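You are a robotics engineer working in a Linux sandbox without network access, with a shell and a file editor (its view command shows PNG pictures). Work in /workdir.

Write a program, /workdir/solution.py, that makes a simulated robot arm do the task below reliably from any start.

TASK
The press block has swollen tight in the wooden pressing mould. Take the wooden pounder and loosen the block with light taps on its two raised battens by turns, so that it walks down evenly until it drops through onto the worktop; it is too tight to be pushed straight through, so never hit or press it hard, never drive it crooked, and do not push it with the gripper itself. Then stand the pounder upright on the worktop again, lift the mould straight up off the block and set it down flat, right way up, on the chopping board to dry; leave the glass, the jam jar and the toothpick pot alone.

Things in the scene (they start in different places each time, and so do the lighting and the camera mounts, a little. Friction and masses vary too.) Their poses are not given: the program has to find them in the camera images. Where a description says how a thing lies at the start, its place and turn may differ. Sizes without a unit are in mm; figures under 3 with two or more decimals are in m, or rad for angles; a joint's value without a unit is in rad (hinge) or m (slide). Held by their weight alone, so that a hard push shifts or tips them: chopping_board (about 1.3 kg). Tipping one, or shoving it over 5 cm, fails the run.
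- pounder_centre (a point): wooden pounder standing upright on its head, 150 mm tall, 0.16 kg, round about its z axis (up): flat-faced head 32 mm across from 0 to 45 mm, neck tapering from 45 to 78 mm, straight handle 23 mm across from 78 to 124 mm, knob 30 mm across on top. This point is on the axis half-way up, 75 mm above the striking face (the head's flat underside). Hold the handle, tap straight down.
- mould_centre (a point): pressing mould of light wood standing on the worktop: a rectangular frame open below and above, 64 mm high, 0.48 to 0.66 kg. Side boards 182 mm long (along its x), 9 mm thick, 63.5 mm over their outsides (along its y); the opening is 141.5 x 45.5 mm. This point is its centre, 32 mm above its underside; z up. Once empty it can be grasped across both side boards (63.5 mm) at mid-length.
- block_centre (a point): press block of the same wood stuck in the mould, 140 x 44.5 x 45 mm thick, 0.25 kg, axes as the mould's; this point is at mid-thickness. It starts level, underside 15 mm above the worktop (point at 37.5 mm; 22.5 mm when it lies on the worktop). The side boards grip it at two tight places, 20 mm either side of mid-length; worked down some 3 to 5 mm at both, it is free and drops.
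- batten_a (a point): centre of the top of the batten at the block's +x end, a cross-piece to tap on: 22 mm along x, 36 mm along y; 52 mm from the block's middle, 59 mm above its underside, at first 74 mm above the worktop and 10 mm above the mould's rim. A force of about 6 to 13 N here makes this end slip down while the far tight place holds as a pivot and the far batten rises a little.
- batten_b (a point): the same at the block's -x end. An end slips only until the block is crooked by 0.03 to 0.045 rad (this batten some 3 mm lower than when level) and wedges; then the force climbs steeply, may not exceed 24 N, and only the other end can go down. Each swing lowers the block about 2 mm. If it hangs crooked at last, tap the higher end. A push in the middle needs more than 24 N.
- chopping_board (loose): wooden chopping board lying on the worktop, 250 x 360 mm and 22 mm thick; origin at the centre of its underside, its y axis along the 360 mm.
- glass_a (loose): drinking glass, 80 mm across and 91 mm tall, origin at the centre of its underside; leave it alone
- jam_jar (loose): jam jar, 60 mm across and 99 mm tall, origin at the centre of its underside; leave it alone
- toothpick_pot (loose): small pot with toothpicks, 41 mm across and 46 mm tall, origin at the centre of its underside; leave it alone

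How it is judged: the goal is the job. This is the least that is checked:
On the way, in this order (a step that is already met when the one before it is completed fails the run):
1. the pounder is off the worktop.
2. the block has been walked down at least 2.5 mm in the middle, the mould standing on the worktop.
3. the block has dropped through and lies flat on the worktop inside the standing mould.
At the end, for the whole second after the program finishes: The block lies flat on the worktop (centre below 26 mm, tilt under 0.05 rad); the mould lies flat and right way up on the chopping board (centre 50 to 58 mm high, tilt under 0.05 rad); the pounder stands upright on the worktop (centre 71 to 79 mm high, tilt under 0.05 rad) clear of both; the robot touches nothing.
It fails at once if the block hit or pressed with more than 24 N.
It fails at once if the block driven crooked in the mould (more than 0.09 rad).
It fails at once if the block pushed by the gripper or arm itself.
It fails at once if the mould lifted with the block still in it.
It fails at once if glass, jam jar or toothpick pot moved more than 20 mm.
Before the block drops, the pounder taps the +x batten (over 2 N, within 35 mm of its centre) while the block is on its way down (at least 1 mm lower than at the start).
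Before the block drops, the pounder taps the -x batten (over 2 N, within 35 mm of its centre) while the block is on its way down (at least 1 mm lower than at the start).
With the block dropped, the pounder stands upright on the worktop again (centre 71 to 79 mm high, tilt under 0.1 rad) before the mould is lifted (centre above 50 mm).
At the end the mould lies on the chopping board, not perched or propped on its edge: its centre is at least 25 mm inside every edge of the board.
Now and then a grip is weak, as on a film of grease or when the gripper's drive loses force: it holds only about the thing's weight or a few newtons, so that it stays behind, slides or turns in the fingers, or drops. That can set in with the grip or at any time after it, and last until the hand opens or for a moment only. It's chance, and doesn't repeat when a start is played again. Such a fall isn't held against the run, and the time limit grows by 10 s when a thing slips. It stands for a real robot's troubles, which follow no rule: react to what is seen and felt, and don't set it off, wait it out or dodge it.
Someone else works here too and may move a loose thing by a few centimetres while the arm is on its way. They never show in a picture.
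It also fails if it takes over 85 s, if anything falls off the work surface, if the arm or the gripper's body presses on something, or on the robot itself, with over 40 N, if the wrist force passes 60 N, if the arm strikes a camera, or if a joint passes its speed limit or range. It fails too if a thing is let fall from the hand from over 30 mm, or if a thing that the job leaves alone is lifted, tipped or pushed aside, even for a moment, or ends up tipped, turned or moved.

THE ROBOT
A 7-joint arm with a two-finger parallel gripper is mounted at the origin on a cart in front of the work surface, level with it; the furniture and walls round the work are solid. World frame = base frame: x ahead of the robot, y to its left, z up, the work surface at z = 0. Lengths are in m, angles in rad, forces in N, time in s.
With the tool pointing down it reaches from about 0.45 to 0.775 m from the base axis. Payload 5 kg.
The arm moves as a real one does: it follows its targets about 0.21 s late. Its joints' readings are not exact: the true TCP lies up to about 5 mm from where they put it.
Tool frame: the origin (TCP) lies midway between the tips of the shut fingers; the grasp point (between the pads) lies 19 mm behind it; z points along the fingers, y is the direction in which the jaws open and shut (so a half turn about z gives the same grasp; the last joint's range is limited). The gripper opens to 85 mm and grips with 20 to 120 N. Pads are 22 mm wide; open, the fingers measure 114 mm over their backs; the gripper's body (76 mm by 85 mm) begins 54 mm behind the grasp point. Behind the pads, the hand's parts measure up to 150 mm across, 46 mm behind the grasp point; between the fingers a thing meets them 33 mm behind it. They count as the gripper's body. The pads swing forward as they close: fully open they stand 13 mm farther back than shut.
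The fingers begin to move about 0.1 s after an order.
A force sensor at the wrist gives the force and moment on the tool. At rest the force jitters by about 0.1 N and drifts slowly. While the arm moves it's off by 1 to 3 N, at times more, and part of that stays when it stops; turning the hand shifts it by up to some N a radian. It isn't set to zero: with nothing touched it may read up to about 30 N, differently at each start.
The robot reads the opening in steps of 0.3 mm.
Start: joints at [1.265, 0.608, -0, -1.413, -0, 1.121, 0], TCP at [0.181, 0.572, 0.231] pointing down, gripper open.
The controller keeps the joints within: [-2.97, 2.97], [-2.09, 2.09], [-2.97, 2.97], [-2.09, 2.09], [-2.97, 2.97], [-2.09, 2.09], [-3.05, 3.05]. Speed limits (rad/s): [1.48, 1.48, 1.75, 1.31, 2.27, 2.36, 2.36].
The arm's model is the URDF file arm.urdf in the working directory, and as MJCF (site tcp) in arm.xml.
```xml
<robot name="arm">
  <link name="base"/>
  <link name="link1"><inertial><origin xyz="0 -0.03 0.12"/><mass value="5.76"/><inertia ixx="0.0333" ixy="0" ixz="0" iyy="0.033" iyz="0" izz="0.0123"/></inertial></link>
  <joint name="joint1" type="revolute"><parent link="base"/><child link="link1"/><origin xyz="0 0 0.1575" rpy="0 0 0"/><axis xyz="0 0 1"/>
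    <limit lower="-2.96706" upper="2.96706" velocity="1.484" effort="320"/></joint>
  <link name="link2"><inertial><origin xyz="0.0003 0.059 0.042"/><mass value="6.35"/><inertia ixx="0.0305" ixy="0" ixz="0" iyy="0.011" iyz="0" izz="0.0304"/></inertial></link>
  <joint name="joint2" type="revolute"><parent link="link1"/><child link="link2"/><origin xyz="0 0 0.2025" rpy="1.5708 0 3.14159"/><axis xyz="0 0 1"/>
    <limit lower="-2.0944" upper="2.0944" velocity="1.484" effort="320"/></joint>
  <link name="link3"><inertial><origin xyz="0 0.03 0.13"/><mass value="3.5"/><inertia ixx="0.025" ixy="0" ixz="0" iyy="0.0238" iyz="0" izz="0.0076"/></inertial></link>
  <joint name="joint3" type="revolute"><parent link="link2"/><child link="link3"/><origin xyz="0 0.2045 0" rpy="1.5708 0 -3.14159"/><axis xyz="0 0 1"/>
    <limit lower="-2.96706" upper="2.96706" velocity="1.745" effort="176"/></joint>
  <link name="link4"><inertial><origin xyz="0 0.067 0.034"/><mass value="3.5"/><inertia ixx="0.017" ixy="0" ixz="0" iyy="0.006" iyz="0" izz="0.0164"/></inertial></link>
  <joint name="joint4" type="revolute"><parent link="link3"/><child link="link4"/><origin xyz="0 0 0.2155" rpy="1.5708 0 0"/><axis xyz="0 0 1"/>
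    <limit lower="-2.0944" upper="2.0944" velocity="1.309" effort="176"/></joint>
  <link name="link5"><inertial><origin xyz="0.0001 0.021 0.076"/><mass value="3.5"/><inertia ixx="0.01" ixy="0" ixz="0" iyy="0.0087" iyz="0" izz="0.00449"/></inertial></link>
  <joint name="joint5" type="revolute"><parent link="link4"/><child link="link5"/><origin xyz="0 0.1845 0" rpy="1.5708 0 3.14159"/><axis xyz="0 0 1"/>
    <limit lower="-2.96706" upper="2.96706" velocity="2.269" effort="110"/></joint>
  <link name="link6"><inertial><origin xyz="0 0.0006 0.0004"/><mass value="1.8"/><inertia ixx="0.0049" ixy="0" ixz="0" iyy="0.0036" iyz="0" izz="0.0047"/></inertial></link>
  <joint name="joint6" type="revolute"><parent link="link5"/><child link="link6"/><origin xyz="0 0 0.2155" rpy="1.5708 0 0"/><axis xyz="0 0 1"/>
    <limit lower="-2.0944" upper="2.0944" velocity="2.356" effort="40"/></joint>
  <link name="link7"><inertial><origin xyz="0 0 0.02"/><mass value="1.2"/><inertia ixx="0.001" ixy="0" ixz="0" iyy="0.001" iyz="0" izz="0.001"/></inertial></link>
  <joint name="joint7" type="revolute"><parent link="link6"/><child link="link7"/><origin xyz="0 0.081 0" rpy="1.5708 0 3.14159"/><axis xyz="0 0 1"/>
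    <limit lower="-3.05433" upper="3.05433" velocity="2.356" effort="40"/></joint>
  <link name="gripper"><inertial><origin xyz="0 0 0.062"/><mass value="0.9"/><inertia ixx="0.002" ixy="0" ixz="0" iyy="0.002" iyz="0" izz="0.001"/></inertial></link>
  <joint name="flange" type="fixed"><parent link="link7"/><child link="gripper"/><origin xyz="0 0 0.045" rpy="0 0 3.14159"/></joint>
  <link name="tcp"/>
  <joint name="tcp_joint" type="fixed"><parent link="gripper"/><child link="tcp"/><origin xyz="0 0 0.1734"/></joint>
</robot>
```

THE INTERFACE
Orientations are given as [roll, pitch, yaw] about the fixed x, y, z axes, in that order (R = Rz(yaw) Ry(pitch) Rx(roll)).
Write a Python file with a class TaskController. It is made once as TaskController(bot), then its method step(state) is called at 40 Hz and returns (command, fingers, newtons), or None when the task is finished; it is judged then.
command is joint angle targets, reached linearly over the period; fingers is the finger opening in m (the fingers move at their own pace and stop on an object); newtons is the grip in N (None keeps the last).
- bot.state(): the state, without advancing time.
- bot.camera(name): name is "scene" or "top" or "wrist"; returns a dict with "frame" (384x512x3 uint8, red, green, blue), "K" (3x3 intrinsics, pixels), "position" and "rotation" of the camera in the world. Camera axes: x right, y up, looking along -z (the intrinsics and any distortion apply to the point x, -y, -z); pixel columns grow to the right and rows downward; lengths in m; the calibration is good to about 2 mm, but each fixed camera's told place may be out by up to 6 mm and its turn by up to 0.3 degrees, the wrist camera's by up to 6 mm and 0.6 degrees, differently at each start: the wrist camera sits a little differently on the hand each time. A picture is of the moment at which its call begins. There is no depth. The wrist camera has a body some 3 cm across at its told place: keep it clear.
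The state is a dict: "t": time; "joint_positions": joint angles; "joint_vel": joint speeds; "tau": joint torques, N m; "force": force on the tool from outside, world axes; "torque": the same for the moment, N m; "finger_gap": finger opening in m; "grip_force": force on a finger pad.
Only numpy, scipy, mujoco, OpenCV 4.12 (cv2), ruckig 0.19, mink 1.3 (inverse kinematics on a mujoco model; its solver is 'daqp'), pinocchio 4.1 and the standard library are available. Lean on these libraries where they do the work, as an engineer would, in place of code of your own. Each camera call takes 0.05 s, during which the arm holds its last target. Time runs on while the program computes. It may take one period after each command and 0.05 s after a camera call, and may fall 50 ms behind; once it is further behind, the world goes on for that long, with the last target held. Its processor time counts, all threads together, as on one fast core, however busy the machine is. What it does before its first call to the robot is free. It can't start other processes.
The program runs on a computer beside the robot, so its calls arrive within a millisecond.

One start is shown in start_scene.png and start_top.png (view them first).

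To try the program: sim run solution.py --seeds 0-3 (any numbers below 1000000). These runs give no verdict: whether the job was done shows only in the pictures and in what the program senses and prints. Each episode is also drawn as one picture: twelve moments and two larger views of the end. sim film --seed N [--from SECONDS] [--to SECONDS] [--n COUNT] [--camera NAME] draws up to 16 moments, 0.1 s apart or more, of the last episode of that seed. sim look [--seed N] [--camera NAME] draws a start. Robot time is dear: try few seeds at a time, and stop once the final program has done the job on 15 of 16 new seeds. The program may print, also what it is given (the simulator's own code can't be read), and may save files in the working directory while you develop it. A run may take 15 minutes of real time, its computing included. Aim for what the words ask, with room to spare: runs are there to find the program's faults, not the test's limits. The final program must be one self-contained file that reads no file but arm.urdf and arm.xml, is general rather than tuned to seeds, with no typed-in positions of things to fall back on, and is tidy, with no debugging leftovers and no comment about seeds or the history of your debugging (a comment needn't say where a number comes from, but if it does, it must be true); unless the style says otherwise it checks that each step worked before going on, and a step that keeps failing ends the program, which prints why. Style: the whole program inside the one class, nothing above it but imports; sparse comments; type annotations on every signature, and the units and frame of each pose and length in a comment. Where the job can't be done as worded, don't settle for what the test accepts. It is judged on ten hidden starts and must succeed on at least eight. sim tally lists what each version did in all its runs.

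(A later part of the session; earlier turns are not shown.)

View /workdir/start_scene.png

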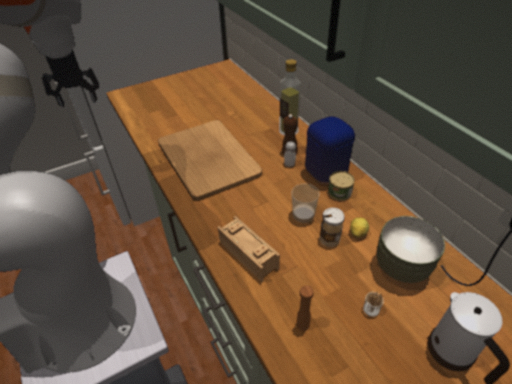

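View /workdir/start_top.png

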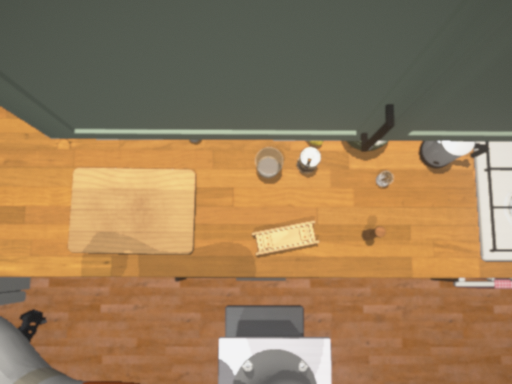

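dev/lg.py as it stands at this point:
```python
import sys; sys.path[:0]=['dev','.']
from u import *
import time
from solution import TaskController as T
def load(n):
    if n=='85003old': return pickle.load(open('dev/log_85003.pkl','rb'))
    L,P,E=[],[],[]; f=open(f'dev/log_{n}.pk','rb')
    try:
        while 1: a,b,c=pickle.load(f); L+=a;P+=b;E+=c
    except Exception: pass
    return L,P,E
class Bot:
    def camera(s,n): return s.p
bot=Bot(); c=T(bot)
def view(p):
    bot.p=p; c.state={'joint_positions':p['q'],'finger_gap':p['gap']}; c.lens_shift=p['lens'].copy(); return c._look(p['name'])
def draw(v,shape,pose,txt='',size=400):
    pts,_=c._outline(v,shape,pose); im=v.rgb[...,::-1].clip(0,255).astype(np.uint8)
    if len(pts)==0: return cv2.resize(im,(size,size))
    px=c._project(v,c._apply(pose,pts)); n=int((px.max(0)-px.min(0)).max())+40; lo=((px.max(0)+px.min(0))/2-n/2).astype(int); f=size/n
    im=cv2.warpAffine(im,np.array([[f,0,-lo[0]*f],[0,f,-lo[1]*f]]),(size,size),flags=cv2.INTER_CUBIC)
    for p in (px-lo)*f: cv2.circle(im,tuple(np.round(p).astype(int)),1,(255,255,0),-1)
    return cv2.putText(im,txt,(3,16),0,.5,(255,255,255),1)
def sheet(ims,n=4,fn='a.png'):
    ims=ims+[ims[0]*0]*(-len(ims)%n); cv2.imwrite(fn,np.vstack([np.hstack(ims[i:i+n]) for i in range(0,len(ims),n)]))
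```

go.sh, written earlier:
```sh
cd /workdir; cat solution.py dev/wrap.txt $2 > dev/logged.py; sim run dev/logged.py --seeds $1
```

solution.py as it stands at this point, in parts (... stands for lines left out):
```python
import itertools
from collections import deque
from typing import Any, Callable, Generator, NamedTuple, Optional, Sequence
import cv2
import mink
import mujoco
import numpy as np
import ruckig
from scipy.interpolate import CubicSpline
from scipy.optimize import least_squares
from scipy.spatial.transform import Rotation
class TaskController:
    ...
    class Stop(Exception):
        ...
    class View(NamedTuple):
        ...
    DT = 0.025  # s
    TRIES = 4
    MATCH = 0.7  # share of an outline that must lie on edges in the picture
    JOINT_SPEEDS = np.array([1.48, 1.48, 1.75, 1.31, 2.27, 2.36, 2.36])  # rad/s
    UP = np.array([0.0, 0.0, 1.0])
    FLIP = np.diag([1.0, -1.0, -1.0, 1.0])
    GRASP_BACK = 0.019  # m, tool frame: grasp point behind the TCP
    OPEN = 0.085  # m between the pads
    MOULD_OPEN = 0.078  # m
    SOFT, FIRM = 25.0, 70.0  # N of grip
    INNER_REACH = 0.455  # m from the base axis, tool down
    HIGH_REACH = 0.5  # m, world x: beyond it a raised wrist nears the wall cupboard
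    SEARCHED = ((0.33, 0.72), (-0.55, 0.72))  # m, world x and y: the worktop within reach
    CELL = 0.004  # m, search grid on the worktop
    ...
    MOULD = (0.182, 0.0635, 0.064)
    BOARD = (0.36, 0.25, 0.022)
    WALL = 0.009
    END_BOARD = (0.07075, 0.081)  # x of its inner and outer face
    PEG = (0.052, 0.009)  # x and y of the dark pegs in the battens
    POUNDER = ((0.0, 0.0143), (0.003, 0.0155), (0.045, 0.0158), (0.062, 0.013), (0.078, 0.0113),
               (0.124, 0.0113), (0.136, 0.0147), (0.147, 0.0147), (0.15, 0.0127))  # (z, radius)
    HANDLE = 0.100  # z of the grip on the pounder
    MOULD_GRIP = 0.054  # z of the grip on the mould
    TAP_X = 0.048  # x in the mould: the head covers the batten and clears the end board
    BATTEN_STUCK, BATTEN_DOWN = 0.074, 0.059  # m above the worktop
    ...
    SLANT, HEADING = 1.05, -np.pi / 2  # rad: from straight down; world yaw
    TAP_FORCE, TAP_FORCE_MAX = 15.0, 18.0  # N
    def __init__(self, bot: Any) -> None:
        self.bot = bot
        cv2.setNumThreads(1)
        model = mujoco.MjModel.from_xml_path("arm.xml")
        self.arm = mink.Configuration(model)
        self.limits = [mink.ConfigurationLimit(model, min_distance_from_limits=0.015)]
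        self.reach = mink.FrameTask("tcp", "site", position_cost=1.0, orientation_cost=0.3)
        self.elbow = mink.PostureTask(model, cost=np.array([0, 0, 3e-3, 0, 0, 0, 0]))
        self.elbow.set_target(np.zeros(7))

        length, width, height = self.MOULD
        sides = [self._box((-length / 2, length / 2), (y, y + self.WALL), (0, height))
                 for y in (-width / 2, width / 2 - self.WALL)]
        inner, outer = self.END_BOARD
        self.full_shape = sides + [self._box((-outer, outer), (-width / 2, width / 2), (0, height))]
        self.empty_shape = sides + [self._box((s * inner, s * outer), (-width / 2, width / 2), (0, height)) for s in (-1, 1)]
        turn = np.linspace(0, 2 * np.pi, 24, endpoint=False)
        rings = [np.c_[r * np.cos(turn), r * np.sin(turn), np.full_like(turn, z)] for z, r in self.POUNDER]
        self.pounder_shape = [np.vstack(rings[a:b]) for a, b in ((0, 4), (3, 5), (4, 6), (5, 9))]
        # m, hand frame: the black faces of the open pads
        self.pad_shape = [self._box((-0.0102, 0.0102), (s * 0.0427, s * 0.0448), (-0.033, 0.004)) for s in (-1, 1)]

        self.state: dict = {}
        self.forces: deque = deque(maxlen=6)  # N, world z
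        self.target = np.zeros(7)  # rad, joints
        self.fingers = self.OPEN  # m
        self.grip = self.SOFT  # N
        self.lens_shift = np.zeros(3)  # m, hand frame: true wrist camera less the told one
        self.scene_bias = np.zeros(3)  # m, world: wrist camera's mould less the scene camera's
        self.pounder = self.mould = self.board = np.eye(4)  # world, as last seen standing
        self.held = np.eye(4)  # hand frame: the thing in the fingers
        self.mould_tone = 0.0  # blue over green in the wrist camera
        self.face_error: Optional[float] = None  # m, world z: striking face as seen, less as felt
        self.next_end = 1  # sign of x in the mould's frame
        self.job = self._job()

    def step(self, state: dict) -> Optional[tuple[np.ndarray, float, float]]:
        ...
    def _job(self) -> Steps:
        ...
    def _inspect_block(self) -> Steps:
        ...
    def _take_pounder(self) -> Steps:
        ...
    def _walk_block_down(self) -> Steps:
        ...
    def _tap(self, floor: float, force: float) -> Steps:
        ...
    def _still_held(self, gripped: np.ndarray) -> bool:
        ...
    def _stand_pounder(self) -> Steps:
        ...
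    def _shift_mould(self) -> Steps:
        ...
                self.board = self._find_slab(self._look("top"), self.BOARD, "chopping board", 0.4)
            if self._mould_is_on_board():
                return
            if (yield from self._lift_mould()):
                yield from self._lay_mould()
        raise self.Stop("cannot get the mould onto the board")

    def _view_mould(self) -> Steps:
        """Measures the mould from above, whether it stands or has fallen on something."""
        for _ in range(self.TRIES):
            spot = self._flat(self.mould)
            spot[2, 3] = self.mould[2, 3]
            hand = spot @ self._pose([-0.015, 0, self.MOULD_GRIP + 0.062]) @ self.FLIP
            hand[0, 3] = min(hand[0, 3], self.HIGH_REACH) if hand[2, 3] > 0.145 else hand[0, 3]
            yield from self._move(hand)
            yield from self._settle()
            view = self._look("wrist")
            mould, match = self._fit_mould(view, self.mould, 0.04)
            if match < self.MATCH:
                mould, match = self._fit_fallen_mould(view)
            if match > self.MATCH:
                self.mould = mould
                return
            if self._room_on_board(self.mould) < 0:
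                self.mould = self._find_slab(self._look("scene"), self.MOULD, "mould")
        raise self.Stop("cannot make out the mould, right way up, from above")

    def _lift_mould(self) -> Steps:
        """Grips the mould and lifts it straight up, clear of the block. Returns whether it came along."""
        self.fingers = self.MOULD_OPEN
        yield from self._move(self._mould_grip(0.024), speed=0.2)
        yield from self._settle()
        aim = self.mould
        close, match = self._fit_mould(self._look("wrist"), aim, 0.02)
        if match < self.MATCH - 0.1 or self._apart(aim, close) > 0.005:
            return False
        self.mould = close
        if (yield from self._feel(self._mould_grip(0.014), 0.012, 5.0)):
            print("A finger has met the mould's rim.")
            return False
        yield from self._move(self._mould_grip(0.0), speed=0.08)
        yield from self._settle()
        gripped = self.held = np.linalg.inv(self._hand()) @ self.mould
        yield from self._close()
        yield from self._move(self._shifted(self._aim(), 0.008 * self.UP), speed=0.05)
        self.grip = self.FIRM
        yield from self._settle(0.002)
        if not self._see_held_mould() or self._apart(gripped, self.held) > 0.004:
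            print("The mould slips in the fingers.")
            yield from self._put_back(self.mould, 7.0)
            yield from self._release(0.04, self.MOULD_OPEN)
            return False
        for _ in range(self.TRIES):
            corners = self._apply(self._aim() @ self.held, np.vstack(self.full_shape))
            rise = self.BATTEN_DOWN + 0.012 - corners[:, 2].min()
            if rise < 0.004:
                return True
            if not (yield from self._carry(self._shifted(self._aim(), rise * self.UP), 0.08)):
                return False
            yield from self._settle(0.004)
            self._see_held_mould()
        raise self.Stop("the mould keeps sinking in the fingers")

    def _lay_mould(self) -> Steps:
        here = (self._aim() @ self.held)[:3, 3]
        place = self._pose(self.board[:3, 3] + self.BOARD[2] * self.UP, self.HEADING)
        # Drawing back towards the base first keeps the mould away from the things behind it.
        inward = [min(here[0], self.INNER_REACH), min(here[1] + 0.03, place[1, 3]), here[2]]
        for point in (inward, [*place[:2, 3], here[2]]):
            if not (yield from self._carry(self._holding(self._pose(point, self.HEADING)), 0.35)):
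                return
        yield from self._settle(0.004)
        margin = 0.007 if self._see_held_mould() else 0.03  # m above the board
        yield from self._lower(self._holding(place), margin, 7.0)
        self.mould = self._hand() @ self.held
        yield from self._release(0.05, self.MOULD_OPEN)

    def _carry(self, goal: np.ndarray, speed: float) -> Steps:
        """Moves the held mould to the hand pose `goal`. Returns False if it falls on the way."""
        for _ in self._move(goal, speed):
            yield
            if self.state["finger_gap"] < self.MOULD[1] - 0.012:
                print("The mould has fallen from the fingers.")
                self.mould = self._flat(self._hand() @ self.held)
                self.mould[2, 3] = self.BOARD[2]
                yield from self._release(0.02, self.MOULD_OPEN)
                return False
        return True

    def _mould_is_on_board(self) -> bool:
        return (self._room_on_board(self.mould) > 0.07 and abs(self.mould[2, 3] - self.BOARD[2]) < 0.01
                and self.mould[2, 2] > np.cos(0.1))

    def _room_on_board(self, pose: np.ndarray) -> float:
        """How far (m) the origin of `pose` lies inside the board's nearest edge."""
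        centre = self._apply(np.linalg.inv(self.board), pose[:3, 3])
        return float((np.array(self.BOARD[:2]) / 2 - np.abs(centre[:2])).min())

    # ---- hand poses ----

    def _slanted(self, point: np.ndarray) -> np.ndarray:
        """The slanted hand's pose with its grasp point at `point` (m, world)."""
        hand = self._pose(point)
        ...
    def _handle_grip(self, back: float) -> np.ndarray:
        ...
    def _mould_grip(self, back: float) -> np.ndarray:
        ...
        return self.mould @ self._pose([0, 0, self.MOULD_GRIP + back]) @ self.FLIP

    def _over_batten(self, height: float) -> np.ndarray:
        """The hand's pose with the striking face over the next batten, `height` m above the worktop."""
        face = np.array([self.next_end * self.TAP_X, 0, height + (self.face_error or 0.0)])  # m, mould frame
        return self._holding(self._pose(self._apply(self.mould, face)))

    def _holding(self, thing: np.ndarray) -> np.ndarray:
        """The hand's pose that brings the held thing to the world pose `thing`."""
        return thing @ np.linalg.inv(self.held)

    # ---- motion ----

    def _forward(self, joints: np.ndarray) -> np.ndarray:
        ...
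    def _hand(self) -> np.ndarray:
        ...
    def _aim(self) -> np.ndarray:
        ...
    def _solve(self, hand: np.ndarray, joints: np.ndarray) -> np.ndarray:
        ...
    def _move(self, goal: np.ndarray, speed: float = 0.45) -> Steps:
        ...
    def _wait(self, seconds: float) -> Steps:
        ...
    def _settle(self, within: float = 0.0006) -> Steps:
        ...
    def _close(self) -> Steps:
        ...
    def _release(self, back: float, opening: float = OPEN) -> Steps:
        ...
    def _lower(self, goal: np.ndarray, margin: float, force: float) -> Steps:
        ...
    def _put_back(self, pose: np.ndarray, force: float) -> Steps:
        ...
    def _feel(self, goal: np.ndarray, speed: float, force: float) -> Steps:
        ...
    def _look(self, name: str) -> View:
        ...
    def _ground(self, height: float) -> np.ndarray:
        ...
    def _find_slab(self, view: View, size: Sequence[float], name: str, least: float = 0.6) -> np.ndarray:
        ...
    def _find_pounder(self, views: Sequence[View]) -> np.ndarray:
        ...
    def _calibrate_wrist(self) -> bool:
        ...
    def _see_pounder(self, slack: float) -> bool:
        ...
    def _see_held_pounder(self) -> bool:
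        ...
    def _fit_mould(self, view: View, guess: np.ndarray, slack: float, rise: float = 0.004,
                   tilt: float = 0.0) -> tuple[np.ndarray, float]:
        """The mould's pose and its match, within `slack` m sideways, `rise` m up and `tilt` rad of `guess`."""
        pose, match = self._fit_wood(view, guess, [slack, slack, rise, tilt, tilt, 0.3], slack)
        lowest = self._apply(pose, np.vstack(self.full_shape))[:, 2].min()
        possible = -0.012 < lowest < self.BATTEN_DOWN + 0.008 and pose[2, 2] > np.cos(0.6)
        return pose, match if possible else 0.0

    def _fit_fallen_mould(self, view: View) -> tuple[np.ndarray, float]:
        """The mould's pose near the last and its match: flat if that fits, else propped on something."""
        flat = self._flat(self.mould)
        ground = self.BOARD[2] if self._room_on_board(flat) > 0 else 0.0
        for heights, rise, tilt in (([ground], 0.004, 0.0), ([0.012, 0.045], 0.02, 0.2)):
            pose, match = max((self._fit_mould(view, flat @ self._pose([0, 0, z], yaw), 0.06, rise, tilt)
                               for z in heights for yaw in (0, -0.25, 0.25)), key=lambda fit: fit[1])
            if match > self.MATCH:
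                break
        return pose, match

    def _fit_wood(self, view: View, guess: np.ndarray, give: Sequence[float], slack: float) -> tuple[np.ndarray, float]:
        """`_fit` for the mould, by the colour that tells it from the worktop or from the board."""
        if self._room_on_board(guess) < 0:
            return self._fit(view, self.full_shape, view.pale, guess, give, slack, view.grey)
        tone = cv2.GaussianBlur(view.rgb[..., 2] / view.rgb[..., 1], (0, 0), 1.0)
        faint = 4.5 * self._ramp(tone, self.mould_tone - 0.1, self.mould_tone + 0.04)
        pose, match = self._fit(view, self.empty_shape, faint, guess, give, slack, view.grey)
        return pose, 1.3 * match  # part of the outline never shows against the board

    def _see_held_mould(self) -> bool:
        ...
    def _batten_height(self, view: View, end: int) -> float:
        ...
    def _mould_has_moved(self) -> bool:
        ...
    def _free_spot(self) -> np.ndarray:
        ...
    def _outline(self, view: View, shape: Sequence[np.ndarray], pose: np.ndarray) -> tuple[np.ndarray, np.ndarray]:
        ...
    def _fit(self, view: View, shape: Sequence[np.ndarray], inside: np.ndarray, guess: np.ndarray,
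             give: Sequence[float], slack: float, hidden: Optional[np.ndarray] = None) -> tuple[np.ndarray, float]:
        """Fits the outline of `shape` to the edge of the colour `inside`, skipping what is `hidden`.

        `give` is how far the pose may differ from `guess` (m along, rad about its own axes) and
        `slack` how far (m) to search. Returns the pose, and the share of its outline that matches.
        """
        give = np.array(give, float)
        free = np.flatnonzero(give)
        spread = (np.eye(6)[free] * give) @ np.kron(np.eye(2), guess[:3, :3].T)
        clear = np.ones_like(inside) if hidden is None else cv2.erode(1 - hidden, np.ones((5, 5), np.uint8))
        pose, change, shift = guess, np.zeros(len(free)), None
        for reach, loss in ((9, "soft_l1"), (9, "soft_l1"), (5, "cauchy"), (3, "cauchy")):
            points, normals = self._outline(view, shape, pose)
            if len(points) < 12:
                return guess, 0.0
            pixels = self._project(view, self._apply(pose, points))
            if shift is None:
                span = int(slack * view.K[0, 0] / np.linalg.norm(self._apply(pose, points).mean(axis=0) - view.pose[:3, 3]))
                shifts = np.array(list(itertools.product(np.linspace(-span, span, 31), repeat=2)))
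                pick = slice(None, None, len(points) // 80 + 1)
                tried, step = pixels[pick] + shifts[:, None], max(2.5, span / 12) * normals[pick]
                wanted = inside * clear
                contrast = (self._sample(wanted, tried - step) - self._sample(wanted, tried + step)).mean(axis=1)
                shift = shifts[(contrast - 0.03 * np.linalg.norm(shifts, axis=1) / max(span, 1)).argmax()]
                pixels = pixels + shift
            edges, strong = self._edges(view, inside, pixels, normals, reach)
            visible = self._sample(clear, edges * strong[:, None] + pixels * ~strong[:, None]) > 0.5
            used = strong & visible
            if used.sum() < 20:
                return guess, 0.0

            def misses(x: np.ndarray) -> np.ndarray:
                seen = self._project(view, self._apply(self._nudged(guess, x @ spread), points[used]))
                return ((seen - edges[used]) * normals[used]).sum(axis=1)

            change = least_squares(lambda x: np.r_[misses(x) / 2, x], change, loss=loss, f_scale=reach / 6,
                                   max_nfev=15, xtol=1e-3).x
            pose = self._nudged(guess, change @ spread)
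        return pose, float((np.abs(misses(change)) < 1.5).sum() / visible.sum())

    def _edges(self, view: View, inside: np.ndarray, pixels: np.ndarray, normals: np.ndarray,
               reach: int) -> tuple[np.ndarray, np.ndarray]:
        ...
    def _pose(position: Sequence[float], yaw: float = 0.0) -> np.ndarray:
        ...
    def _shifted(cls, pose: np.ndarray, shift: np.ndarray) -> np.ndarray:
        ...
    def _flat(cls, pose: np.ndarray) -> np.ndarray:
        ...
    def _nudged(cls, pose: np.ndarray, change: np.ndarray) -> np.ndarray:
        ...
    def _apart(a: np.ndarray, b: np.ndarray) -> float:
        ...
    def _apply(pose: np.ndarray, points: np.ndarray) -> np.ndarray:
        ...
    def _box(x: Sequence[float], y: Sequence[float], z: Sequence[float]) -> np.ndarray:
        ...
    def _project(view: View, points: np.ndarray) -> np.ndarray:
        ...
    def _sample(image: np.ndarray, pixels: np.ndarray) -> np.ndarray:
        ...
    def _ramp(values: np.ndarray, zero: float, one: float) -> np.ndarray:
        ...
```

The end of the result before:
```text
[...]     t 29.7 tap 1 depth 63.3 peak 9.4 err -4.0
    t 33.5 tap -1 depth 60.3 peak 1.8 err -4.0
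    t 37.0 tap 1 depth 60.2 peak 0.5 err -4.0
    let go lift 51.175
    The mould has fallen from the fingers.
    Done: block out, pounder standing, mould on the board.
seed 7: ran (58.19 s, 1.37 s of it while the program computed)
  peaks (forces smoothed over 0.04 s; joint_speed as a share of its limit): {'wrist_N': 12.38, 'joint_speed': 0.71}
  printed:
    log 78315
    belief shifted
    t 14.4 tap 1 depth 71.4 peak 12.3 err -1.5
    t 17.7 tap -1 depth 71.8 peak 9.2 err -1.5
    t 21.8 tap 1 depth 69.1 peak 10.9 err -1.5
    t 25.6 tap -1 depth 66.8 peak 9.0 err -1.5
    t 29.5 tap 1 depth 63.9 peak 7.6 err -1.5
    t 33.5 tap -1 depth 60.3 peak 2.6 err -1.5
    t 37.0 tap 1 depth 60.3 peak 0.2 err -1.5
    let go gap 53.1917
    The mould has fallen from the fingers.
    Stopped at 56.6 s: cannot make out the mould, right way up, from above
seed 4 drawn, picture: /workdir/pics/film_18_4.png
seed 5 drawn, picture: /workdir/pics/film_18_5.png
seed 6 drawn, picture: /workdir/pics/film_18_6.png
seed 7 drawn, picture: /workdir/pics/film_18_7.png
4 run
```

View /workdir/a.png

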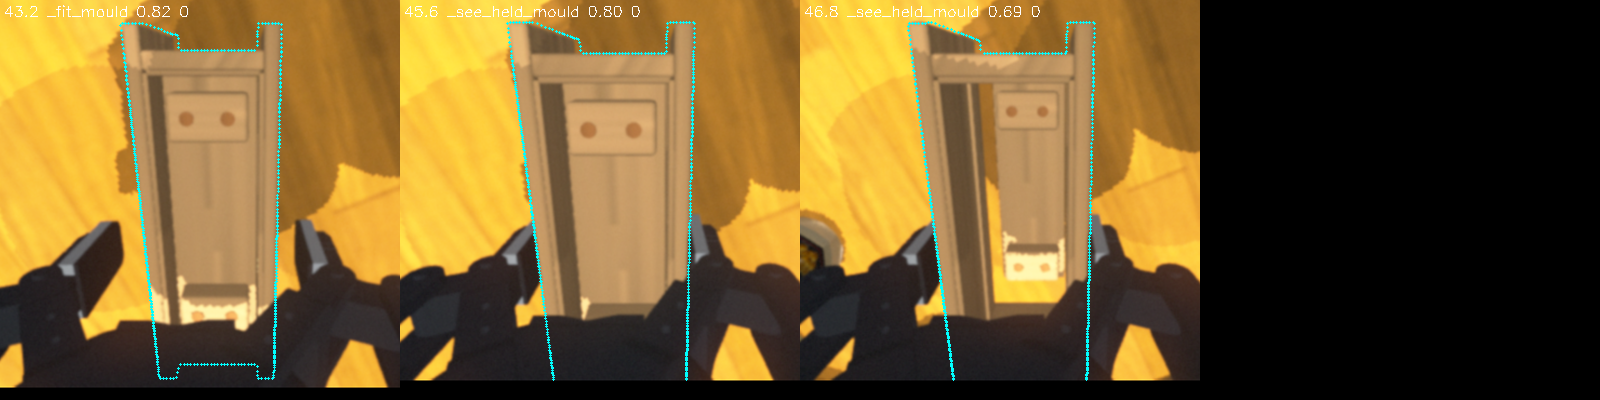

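```bash
cd /workdir && python3 - <<'E'
import sys; sys.path[:0]=['dev']
from lg import *
ims=[]
for n,t0 in (('79827',48),('25864',73.7),('78315',53.1)):
    L,P,E=load(n)
    for p in [p for p in P if p['t']>t0 and p['name']=='wrist'][:1]+[p for p in P if p['t']>t0 and p['name']=='wrist'][-1:]: ims.append(p['frame'][...,::-1])
    s={'79827':4,'25864':5,'78315':7}[n]; f=cv2.imread(f'pics/film_18_{s}.png'); ims.append(cv2.resize(f[470:620,950:1150],(512,384),interpolation=cv2.INTER_CUBIC))
    for e in E:
        if e[0]>t0: print(n,'%.1f'%e[0],(e[4][0][:3,3]*1e3).round(),Rot.from_matrix(e[4][0][:3,:3]).as_euler('xyz').round(2),round(e[4][1],2))
sheet(ims,3)
L,P,E=load('25864')
for e in E:
    if 'held_pounder' in e[2] and e[0]<36:
        p=P[e[3]]; H=c._forward(p['q']); print('%.1f'%e[0],((np.linalg.inv(H)@e[4][0]@[0,0,.1,1])[:3]*1e3).round(1),e[4][1:])
g=lambda k:np.array([l[k] for l in L]); t=g('t'); m=(t>6)&(t<36); F=g('force')-L[0]['force']
cv2.imwrite('b.png',np.vstack([plot([(t[m],F[m,i]) for i in range(3)]),plot([(t[m],g('grip_force')[m]),(t[m],g('finger_gap')[m]*1e3)])]))
E
```

View /workdir/a.png

View /workdir/b.png

```text
79827 50.4 [ 507.  -33. -114.] [ 0.    0.   -1.97] 0.8
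79827 50.4 [392.  15.   1.] [ 0.    0.   -1.72] 0.75
79827 50.4 [392.  15.   1.] [ 0.    0.   -1.72] 0.75
79827 50.4 [414.  24.   1.] [ 0.    0.   -1.34] 0.09
25864 76.2 [486. 345.  21.] [ 0.   0.  -1.6] 0.33
25864 76.2 [486. 343.  21.] [ 0.   0.  -1.6] 0.31
25864 76.2 [487. 367.  22.] [ 0.   0.  -1.6] 0.3
25864 76.2 [486. 412.  22.] [ 0.    0.   -1.58] 0.25
25864 76.2 [485. 345.  23.] [-0.02  0.03 -1.59] 0.35
25864 76.2 [488. 364.  28.] [ 0.04 -0.11 -1.62] 0.39
25864 76.2 [479. 420.  44.] [-0.11  0.24 -1.58] 0.29
25864 76.2 [484. 311.  22.] [-0.01 -0.   -1.6 ] 0.42
25864 76.2 [487. 322.  22.] [ 0.02  0.01 -1.6 ] 0.38
25864 76.2 [536. 349.  46.] [ 0.05 -0.03 -1.56] 0.16
25864 76.5 [486. 342.  21.] [ 0.   0.  -1.6] 0.31
25864 76.5 [486. 341.  21.] [ 0.   0.  -1.6] 0.31
25864 76.5 [487. 378.  22.] [ 0.   0.  -1.6] 0.22
25864 76.5 [483. 412.  26.] [ 0.    0.   -1.54] 0.18
25864 76.5 [488. 342.  21.] [ 0.03  0.01 -1.6 ] 0.35
25864 76.5 [488. 341.  21.] [ 0.03  0.01 -1.6 ] 0.35
25864 76.5 [481. 420.  44.] [-0.1   0.24 -1.59] 0.29
25864 76.5 [488. 367.  20.] [ 0.03 -0.   -1.6 ] 0.37
25864 76.5 [488. 363.  21.] [ 0.03  0.01 -1.6 ] 0.36
25864 76.5 [529. 348.  42.] [ 0.02 -0.06 -1.46] 0.11
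25864 76.8 [486. 342.  21.] [ 0.    0.   -1.59] 0.32
25864 76.8 [486. 343.  21.] [ 0.   0.  -1.6] 0.3
25864 76.8 [487. 378.  22.] [ 0.   0.  -1.6] 0.22
25864 76.8 [486. 412.  22.] [ 0.    0.   -1.57] 0.24
25864 76.8 [485. 343.  22.] [-0.01  0.01 -1.59] 0.35
25864 76.8 [485. 315.  24.] [ 0.01 -0.04 -1.6 ] 0.41
25864 76.8 [479. 420.  46.] [-0.11  0.24 -1.58] 0.29
25864 76.8 [484. 314.  22.] [-0.01  0.   -1.59] 0.41
25864 76.8 [488. 366.  21.] [ 0.02 -0.   -1.6 ] 0.36
25864 76.8 [448. 348.  25.] [-0.24 -0.15 -1.2 ] 0.09
25864 77.1 [486. 342.  21.] [ 0.   0.  -1.6] 0.32
25864 77.1 [486. 342.  21.] [ 0.    0.   -1.59] 0.32
25864 77.1 [487. 374.  22.] [ 0.   0.  -1.6] 0.24
25864 77.1 [486. 412.  22.] [ 0.    0.   -1.58] 0.24
25864 77.1 [485. 344.  22.] [-0.01  0.01 -1.59] 0.35
25864 77.1 [486. 307.  28.] [ 0.04 -0.1  -1.62] 0.41
25864 77.1 [480. 420.  44.] [-0.11  0.24 -1.58] 0.27
25864 77.1 [484. 306.  22.] [-0.01 -0.   -1.6 ] 0.45
25864 77.1 [487. 332.  21.] [ 0.03 -0.   -1.6 ] 0.35
25864 77.1 [520. 361.  47.] [ 0.08 -0.05 -1.36] 0.09
78315 55.6 [459. 359.  31.] [ 0.   0.  -1.6] 0.23
78315 55.6 [518. 356.  11.] [ 0.   0.  -1.6] 0.32
78315 55.6 [486. 403.   9.] [ 0.    0.   -1.82] 0.13
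78315 55.6 [507. 402.  15.] [ 0.    0.   -1.45] 0.08
78315 55.6 [529. 404.  23.] [ 0.3  -0.07 -1.65] 0.26
78315 55.6 [490. 410.  12.] [ 0.06  0.04 -1.81] 0.14
78315 55.6 [509. 420.  33.] [ 0.3   0.35 -1.24] 0.1
78315 55.6 [522. 355.  31.] [ 0.28 -0.03 -1.62] 0.33
78315 55.6 [477. 388.  50.] [ 0.01  0.11 -1.83] 0.12
78315 55.6 [512. 353.  24.] [ 0.08 -0.07 -1.46] 0.1
78315 56.0 [456. 359.  31.] [ 0.    0.   -1.57] 0.25
78315 56.0 [456. 359.  31.] [ 0.    0.   -1.56] 0.26
78315 56.0 [475. 400.  42.] [ 0.    0.   -1.82] 0.14
78315 56.0 [506. 402.  16.] [ 0.    0.   -1.45] 0.1
78315 56.0 [528. 405.  23.] [ 0.29 -0.07 -1.65] 0.26
78315 56.0 [478. 410.  47.] [ 0.05  0.3  -1.73] 0.13
78315 56.0 [516. 422.  15.] [ 0.2   0.16 -1.36] 0.11
78315 56.0 [513. 359.  32.] [ 0.15  0.04 -1.58] 0.33
78315 56.0 [479. 386.  49.] [ 0.05  0.09 -1.84] 0.11
78315 56.0 [497. 401.  58.] [ 0.29  0.24 -1.34] 0.14
78315 56.3 [458. 359.  31.] [ 0.    0.   -1.59] 0.25
78315 56.3 [457. 359.  31.] [ 0.    0.   -1.57] 0.25
78315 56.3 [480. 402.  27.] [ 0.    0.   -1.82] 0.11
78315 56.3 [510. 397.  11.] [ 0.    0.   -1.47] 0.1
78315 56.3 [527. 405.  23.] [ 0.26 -0.06 -1.64] 0.26
78315 56.3 [479. 406.  18.] [-0.08 -0.01 -1.83] 0.12
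78315 56.3 [508. 414.  38.] [ 0.12  0.41 -1.34] 0.25
78315 56.3 [457. 348.  19.] [ 0.01 -0.17 -1.57] 0.29
78315 56.3 [479. 391.  46.] [ 0.01  0.03 -1.86] 0.12
78315 56.3 [505. 355.  30.] [ 0.   -0.05 -1.44] 0.11
78315 56.6 [459. 359.  31.] [ 0.   0.  -1.6] 0.23
78315 56.6 [458. 359.  31.] [ 0.   0.  -1.6] 0.24
78315 56.6 [475. 400.  43.] [ 0.    0.   -1.82] 0.13
78315 56.6 [507. 398.  14.] [ 0.    0.   -1.45] 0.08
78315 56.6 [523. 401.  28.] [ 0.26  0.02 -1.59] 0.25
78315 56.6 [477. 409.  59.] [ 0.09  0.22 -1.75] 0.14
78315 56.6 [496. 427.  55.] [ 0.14  0.56 -1.23] 0.28
78315 56.6 [456. 357.  27.] [ 0.01 -0.04 -1.54] 0.27
78315 56.6 [479. 391.  49.] [ 0.04  0.04 -1.86] 0.11
78315 56.6 [511. 353.  23.] [ 0.04 -0.07 -1.48] 0.12
8.0 [ 0.3  0.2 -0.3] (0.7398373983739838,)
8.8 [-2.   0.2  0.8] (0.7272727272727273,)
14.7 [ 0.2  0.5 -0.3] (0.6774193548387096,)
15.4 [ 0.2  0.5 -0.5] (0.6854838709677419,)
17.2 [ 0.   0.2 -0.2] (0.7642276422764228,)
17.9 [ 0.   0.2 -0.2] (0.7560975609756098,)
23.7 [ 9.6  0.2 -4.5] (0.7089552238805971,)
26.2 [ 9.6  0.3 -4. ] (0.7388059701492538,)
32.9 [ 0.2  0.5 -0.4] (0.6612903225806451,)
33.6 [ 0.2  0.5 -0.5] (0.6612903225806451,)
35.9 [ 0.2  0.5 -1. ] (0.6451612903225806,)
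```

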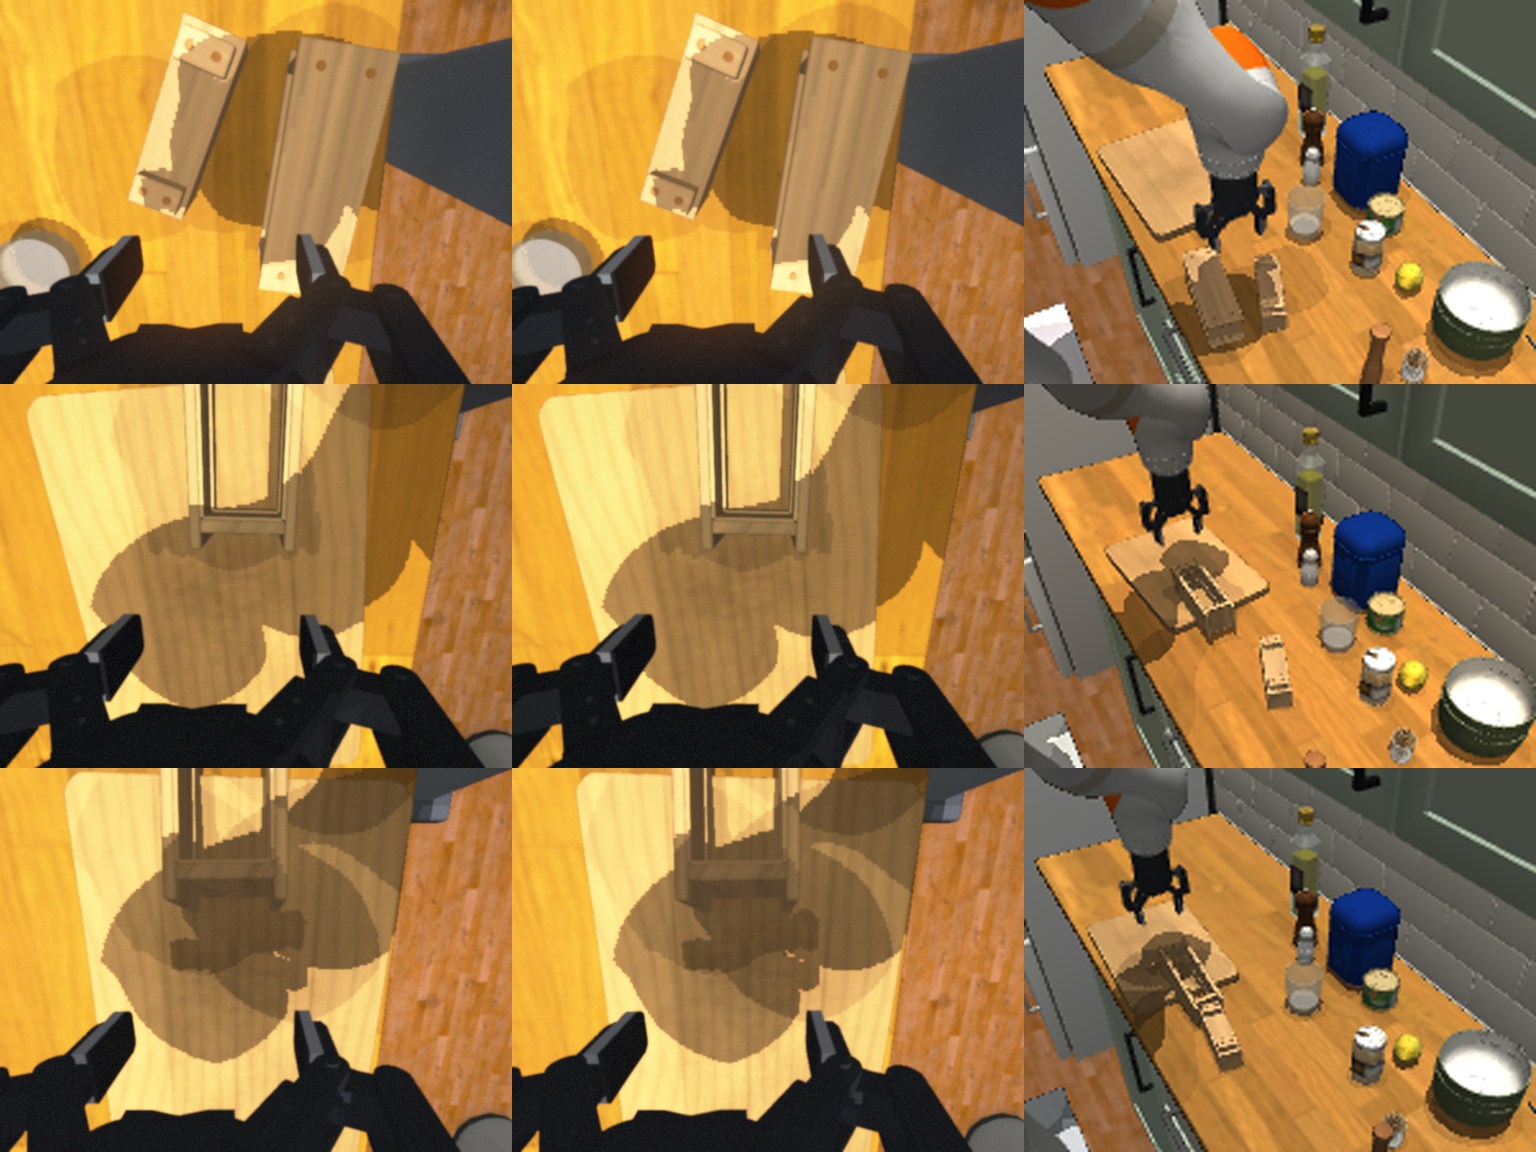

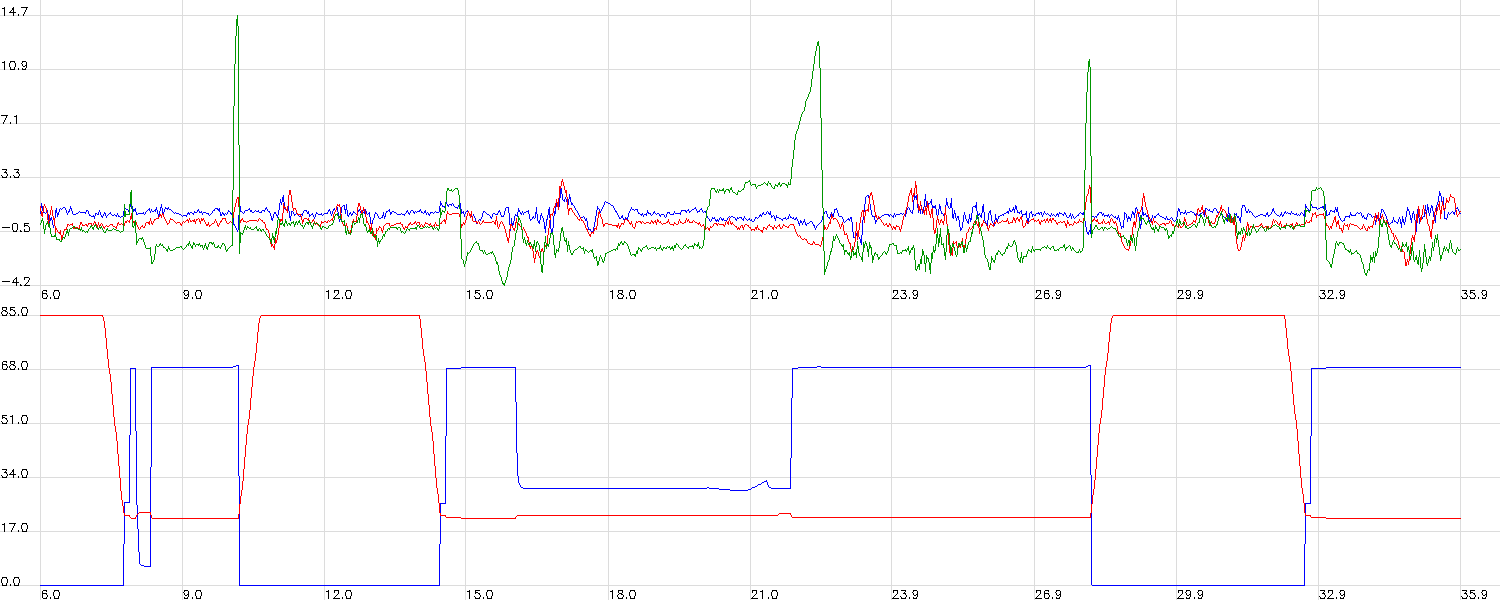

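```bash
cd /workdir && python3 - <<'E'
s=open('solution.py').read()
def between(a,b,new):
    global s
    i=s.index(a); j=s.index(b,i); s=s[:i]+new+s[j:]
def rep(a,b):
    global s
    assert a in s,a
    s=s.replace(a,b)
between("    def _view_mould","    def _mould_is_on_board",'''    def _view_mould(self) -> Steps:
        """Measures the mould from above, whether it stands or has fallen on something."""
        for _ in range(self.TRIES):
            guess = self.mould
            hand = self._flat(guess) @ self._pose([-0.015, 0, guess[2, 3] + self.MOULD_GRIP + 0.062]) @ self.FLIP
            if hand[2, 3] > 0.135:
                hand[0, 3] = min(hand[0, 3], self.HIGH_REACH)
            yield from self._move(self._within_reach(hand))
            yield from self._settle()
            view = self._look("wrist")
            mould, match = self._fit_mould(view, guess, 0.04)
            if match < self.MATCH or self.fallen:
                mould, match = self._fit_fallen_mould(view)
            if match > self.FAIR_MATCH:
                self.mould = mould
                if match > self.MATCH and self._apart(guess, mould) < 0.02:
                    self.fallen = False
                    return
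            elif self._room_on_board(guess) < 0:
                self.mould = self._find_slab(self._look("scene"), self.MOULD, "mould")
        raise self.Stop("cannot make out the mould, right way up, from above")

    def _lift_mould(self) -> Steps:
        """Grips the mould and lifts it straight up, clear of the block. Returns whether it came along."""
        self.fingers = self.MOULD_OPEN
        yield from self._move(self._mould_grip(0.024), speed=0.2)
        yield from self._settle()
        close, match = self._fit_mould(self._look("wrist"), self.mould, 0.02)
        if match < self.FAIR_MATCH or self._apart(self.mould, close) > 0.005:
            return False
        self.mould = close
        if (yield from self._feel(self._mould_grip(0.014), 0.012, 5.0)):
            print("A finger has met the mould's rim.")
            return False
        yield from self._move(self._mould_grip(0.0), speed=0.08)
        yield from self._settle()
        self.held = np.linalg.inv(self._hand()) @ self.mould
        yield from self._close()
        self._see_held_mould()
        gripped = self.held
        yield from self._move(self._shifted(self._aim(), 0.008 * self.UP), speed=0.05)
        self.grip = self.FIRM
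        yield from self._settle(0.002)
        if not self._see_held_mould() or self._apart(gripped, self.held) > 0.003:
            print("The mould has slipped in the fingers.")
            yield from self._put_back(self.mould, 7.0)
            yield from self._release(0.04, self.MOULD_OPEN)
            return False
        for _ in range(self.TRIES):
            rise = self.BATTEN_DOWN + 0.015 - self._lowest(self._aim() @ self.held)
            if rise < 0.004:
                return True
            if not (yield from self._carry(self._shifted(self._aim(), rise * self.UP), 0.08)):
                return False
            yield from self._settle(0.004)
            self._see_held_mould()
        raise self.Stop("the mould keeps sinking in the fingers")

    def _lay_mould(self) -> Steps:
        here = (self._aim() @ self.held)[:3, 3]  # m, world
        place = self._pose(self.board[:3, 3] + self.BOARD[2] * self.UP, self.HEADING)
        place[0, 3] -= np.clip(place[0, 3] - self.HIGH_REACH, 0.0, 0.035)
        # Drawing back towards the base first keeps the mould away from the things behind it.
        inward = [min(here[0], self.INNER_REACH), min(here[1] + 0.03, place[1, 3]), here[2]]
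        for point in (inward, [*place[:2, 3], here[2]]):
            if not (yield from self._carry(self._holding(self._pose(point, self.HEADING)), 0.35)):
                return
        yield from self._settle(0.004)
        margin = 0.007 if self._see_held_mould() else 0.03  # m above the board
        if not (yield from self._carry(self._holding(self._shifted(place, margin * self.UP)), 0.1)):
            return
        yield from self._lower(self._holding(place), margin, 7.0)
        self.mould = self._hand() @ self.held
        yield from self._release(0.05, self.MOULD_OPEN)

    def _carry(self, goal: np.ndarray, speed: float) -> Steps:
        """Moves the held mould to the hand pose `goal`. Returns False if it falls on the way."""
        loaded, last = np.mean(self.forces), self._hand()
        for _ in self._move(goal, speed):
            if self.state["finger_gap"] < self.MOULD[1] - 0.008:
                print("The mould has fallen from the fingers.")
                self.mould, self.fallen = self._shifted(self._flat(last @ self.held), 0.03 * self.UP), True
                yield from self._move(self._shifted(self._aim(), max(0.14 - self._aim()[2, 3], 0.0) * self.UP))
                yield from self._release(0.0, self.MOULD_OPEN)
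                return False
            if np.mean(self.forces) < loaded + 3.0:
                last = self._hand()
            yield
        return True

''')
between("    def _fit_fallen_mould","    def _fit_wood",'''    def _fit_fallen_mould(self, view: View) -> tuple[np.ndarray, float]:
        """The mould's pose near the last and its match: flat if that fits, else propped on something."""
        near = self._flat(self.mould)
        ground = self.BOARD[2] if self._room_on_board(near) > 0 else 0.0
        flat, propped = (max((self._fit_mould(view, near @ self._pose([0, 0, z], yaw), 0.06, rise, tilt)
                              for z in heights for yaw in (0, -0.2, 0.2)), key=lambda fit: fit[1])
                         for heights, rise, tilt in (([ground], 0.004, 0.0), ([0.015, 0.045], 0.02, 0.2)))
        return flat if flat[1] > propped[1] - 0.06 else propped

''')
rep('''        lowest = self._apply(pose, np.vstack(self.full_shape))[:, 2].min()
        possible = -0.012 < lowest <''','''        possible = -0.012 < self._lowest(pose) <''')
rep("    def _room_on_board",'''    def _lowest(self, mould: np.ndarray) -> float:
        """World z (m) of the lowest corner of the mould at the pose `mould`."""
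        return float(self._apply(mould, np.vstack(self.full_shape))[:, 2].min())

    def _room_on_board''')
rep("    def _holding(",'''    def _within_reach(self, hand: np.ndarray) -> np.ndarray:
        """The downward hand's pose, moved out from the base axis if it is too near for the elbow."""
        radius = np.linalg.norm(hand[:2, 3])
        return self._shifted(hand, np.r_[hand[:2, 3] * max(0.425 / radius - 1, 0.0), 0.0])

    def _holding(''')
rep("        if self._room_on_board(guess) < 0:\n            return self._fit(","        if self._room_on_board(guess) < -self.END_BOARD[1]:\n            return self._fit(")
rep("contrast = (self._sample(wanted, tried - step) - self._sample(wanted, tried + step)).mean(axis=1)","contrast = np.clip(self._sample(wanted, tried - step) - self._sample(wanted, tried + step), -1, 1).mean(axis=1)")
rep("        self.next_end = 1 ","        self.fallen = False\n        self.next_end = 1 ")
open('solution.py','w').write(s)
s=open('dev/inj.txt').read()
s=s.replace("'79827':'block'","'79827':'along'").replace("'16428':'lift'","'16428':'over'").replace("if not s.shifted and","if 0 and").replace("'gap':'_lay","'along':'_lay_mould' in w and p[1]>s.mould[1,3]+.17,'over':'_lay_mould' in w and p[1]>s.mould[1,3]+.02,'gap':'_lay").replace("st['t']+.3","st['t']+.15")
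open('dev/inj.txt','w').write(s)
E
bash dev/go.sh 4-7 dev/inj.txt | grep -v -e lens -e batten -e tap
```

```text
seed 4: ran (66.46 s, 1.01 s of it while the program computed)
  peaks (forces smoothed over 0.04 s; joint_speed as a share of its limit): {'wrist_N': 12.57, 'joint_speed': 0.72}
  printed:
    log 79827
    let go along 51.9917
    The mould has fallen from the fingers.
    Done: block out, pounder standing, mould on the board.
seed 5: ran (65.56 s, 0.61 s of it while the program computed)
  peaks (forces smoothed over 0.04 s; joint_speed as a share of its limit): {'wrist_N': 12.9, 'joint_speed': 0.71}
  printed:
    log 25864
    let go edge 52.2583
    The mould has fallen from the fingers.
    Done: block out, pounder standing, mould on the board.
seed 6: ran (52.61 s, 0.88 s of it while the program computed)
  peaks (forces smoothed over 0.04 s; joint_speed as a share of its limit): {'wrist_N': 12.72, 'joint_speed': 0.71}
  printed:
    log 16428
    let go over 48.75
    The mould has fallen from the fingers.
    Stopped at 51.0 s: the arm cannot reach [0.429 0.093 0.115]
seed 7: ran (67.12 s, 0.82 s of it while the program computed)
  peaks (forces smoothed over 0.04 s; joint_speed as a share of its limit): {'wrist_N': 12.95, 'joint_speed': 0.71}
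  printed:
    log 78315
    let go gap 52.6833
    The mould has fallen from the fingers.
    Done: block out, pounder standing, mould on the board.
seed 4 drawn, picture: /workdir/pics/film_22_4.png
seed 5 drawn, picture: /workdir/pics/film_22_5.png
seed 6 drawn, picture: /workdir/pics/film_22_6.png
seed 7 drawn, picture: /workdir/pics/film_22_7.png
4 run
```

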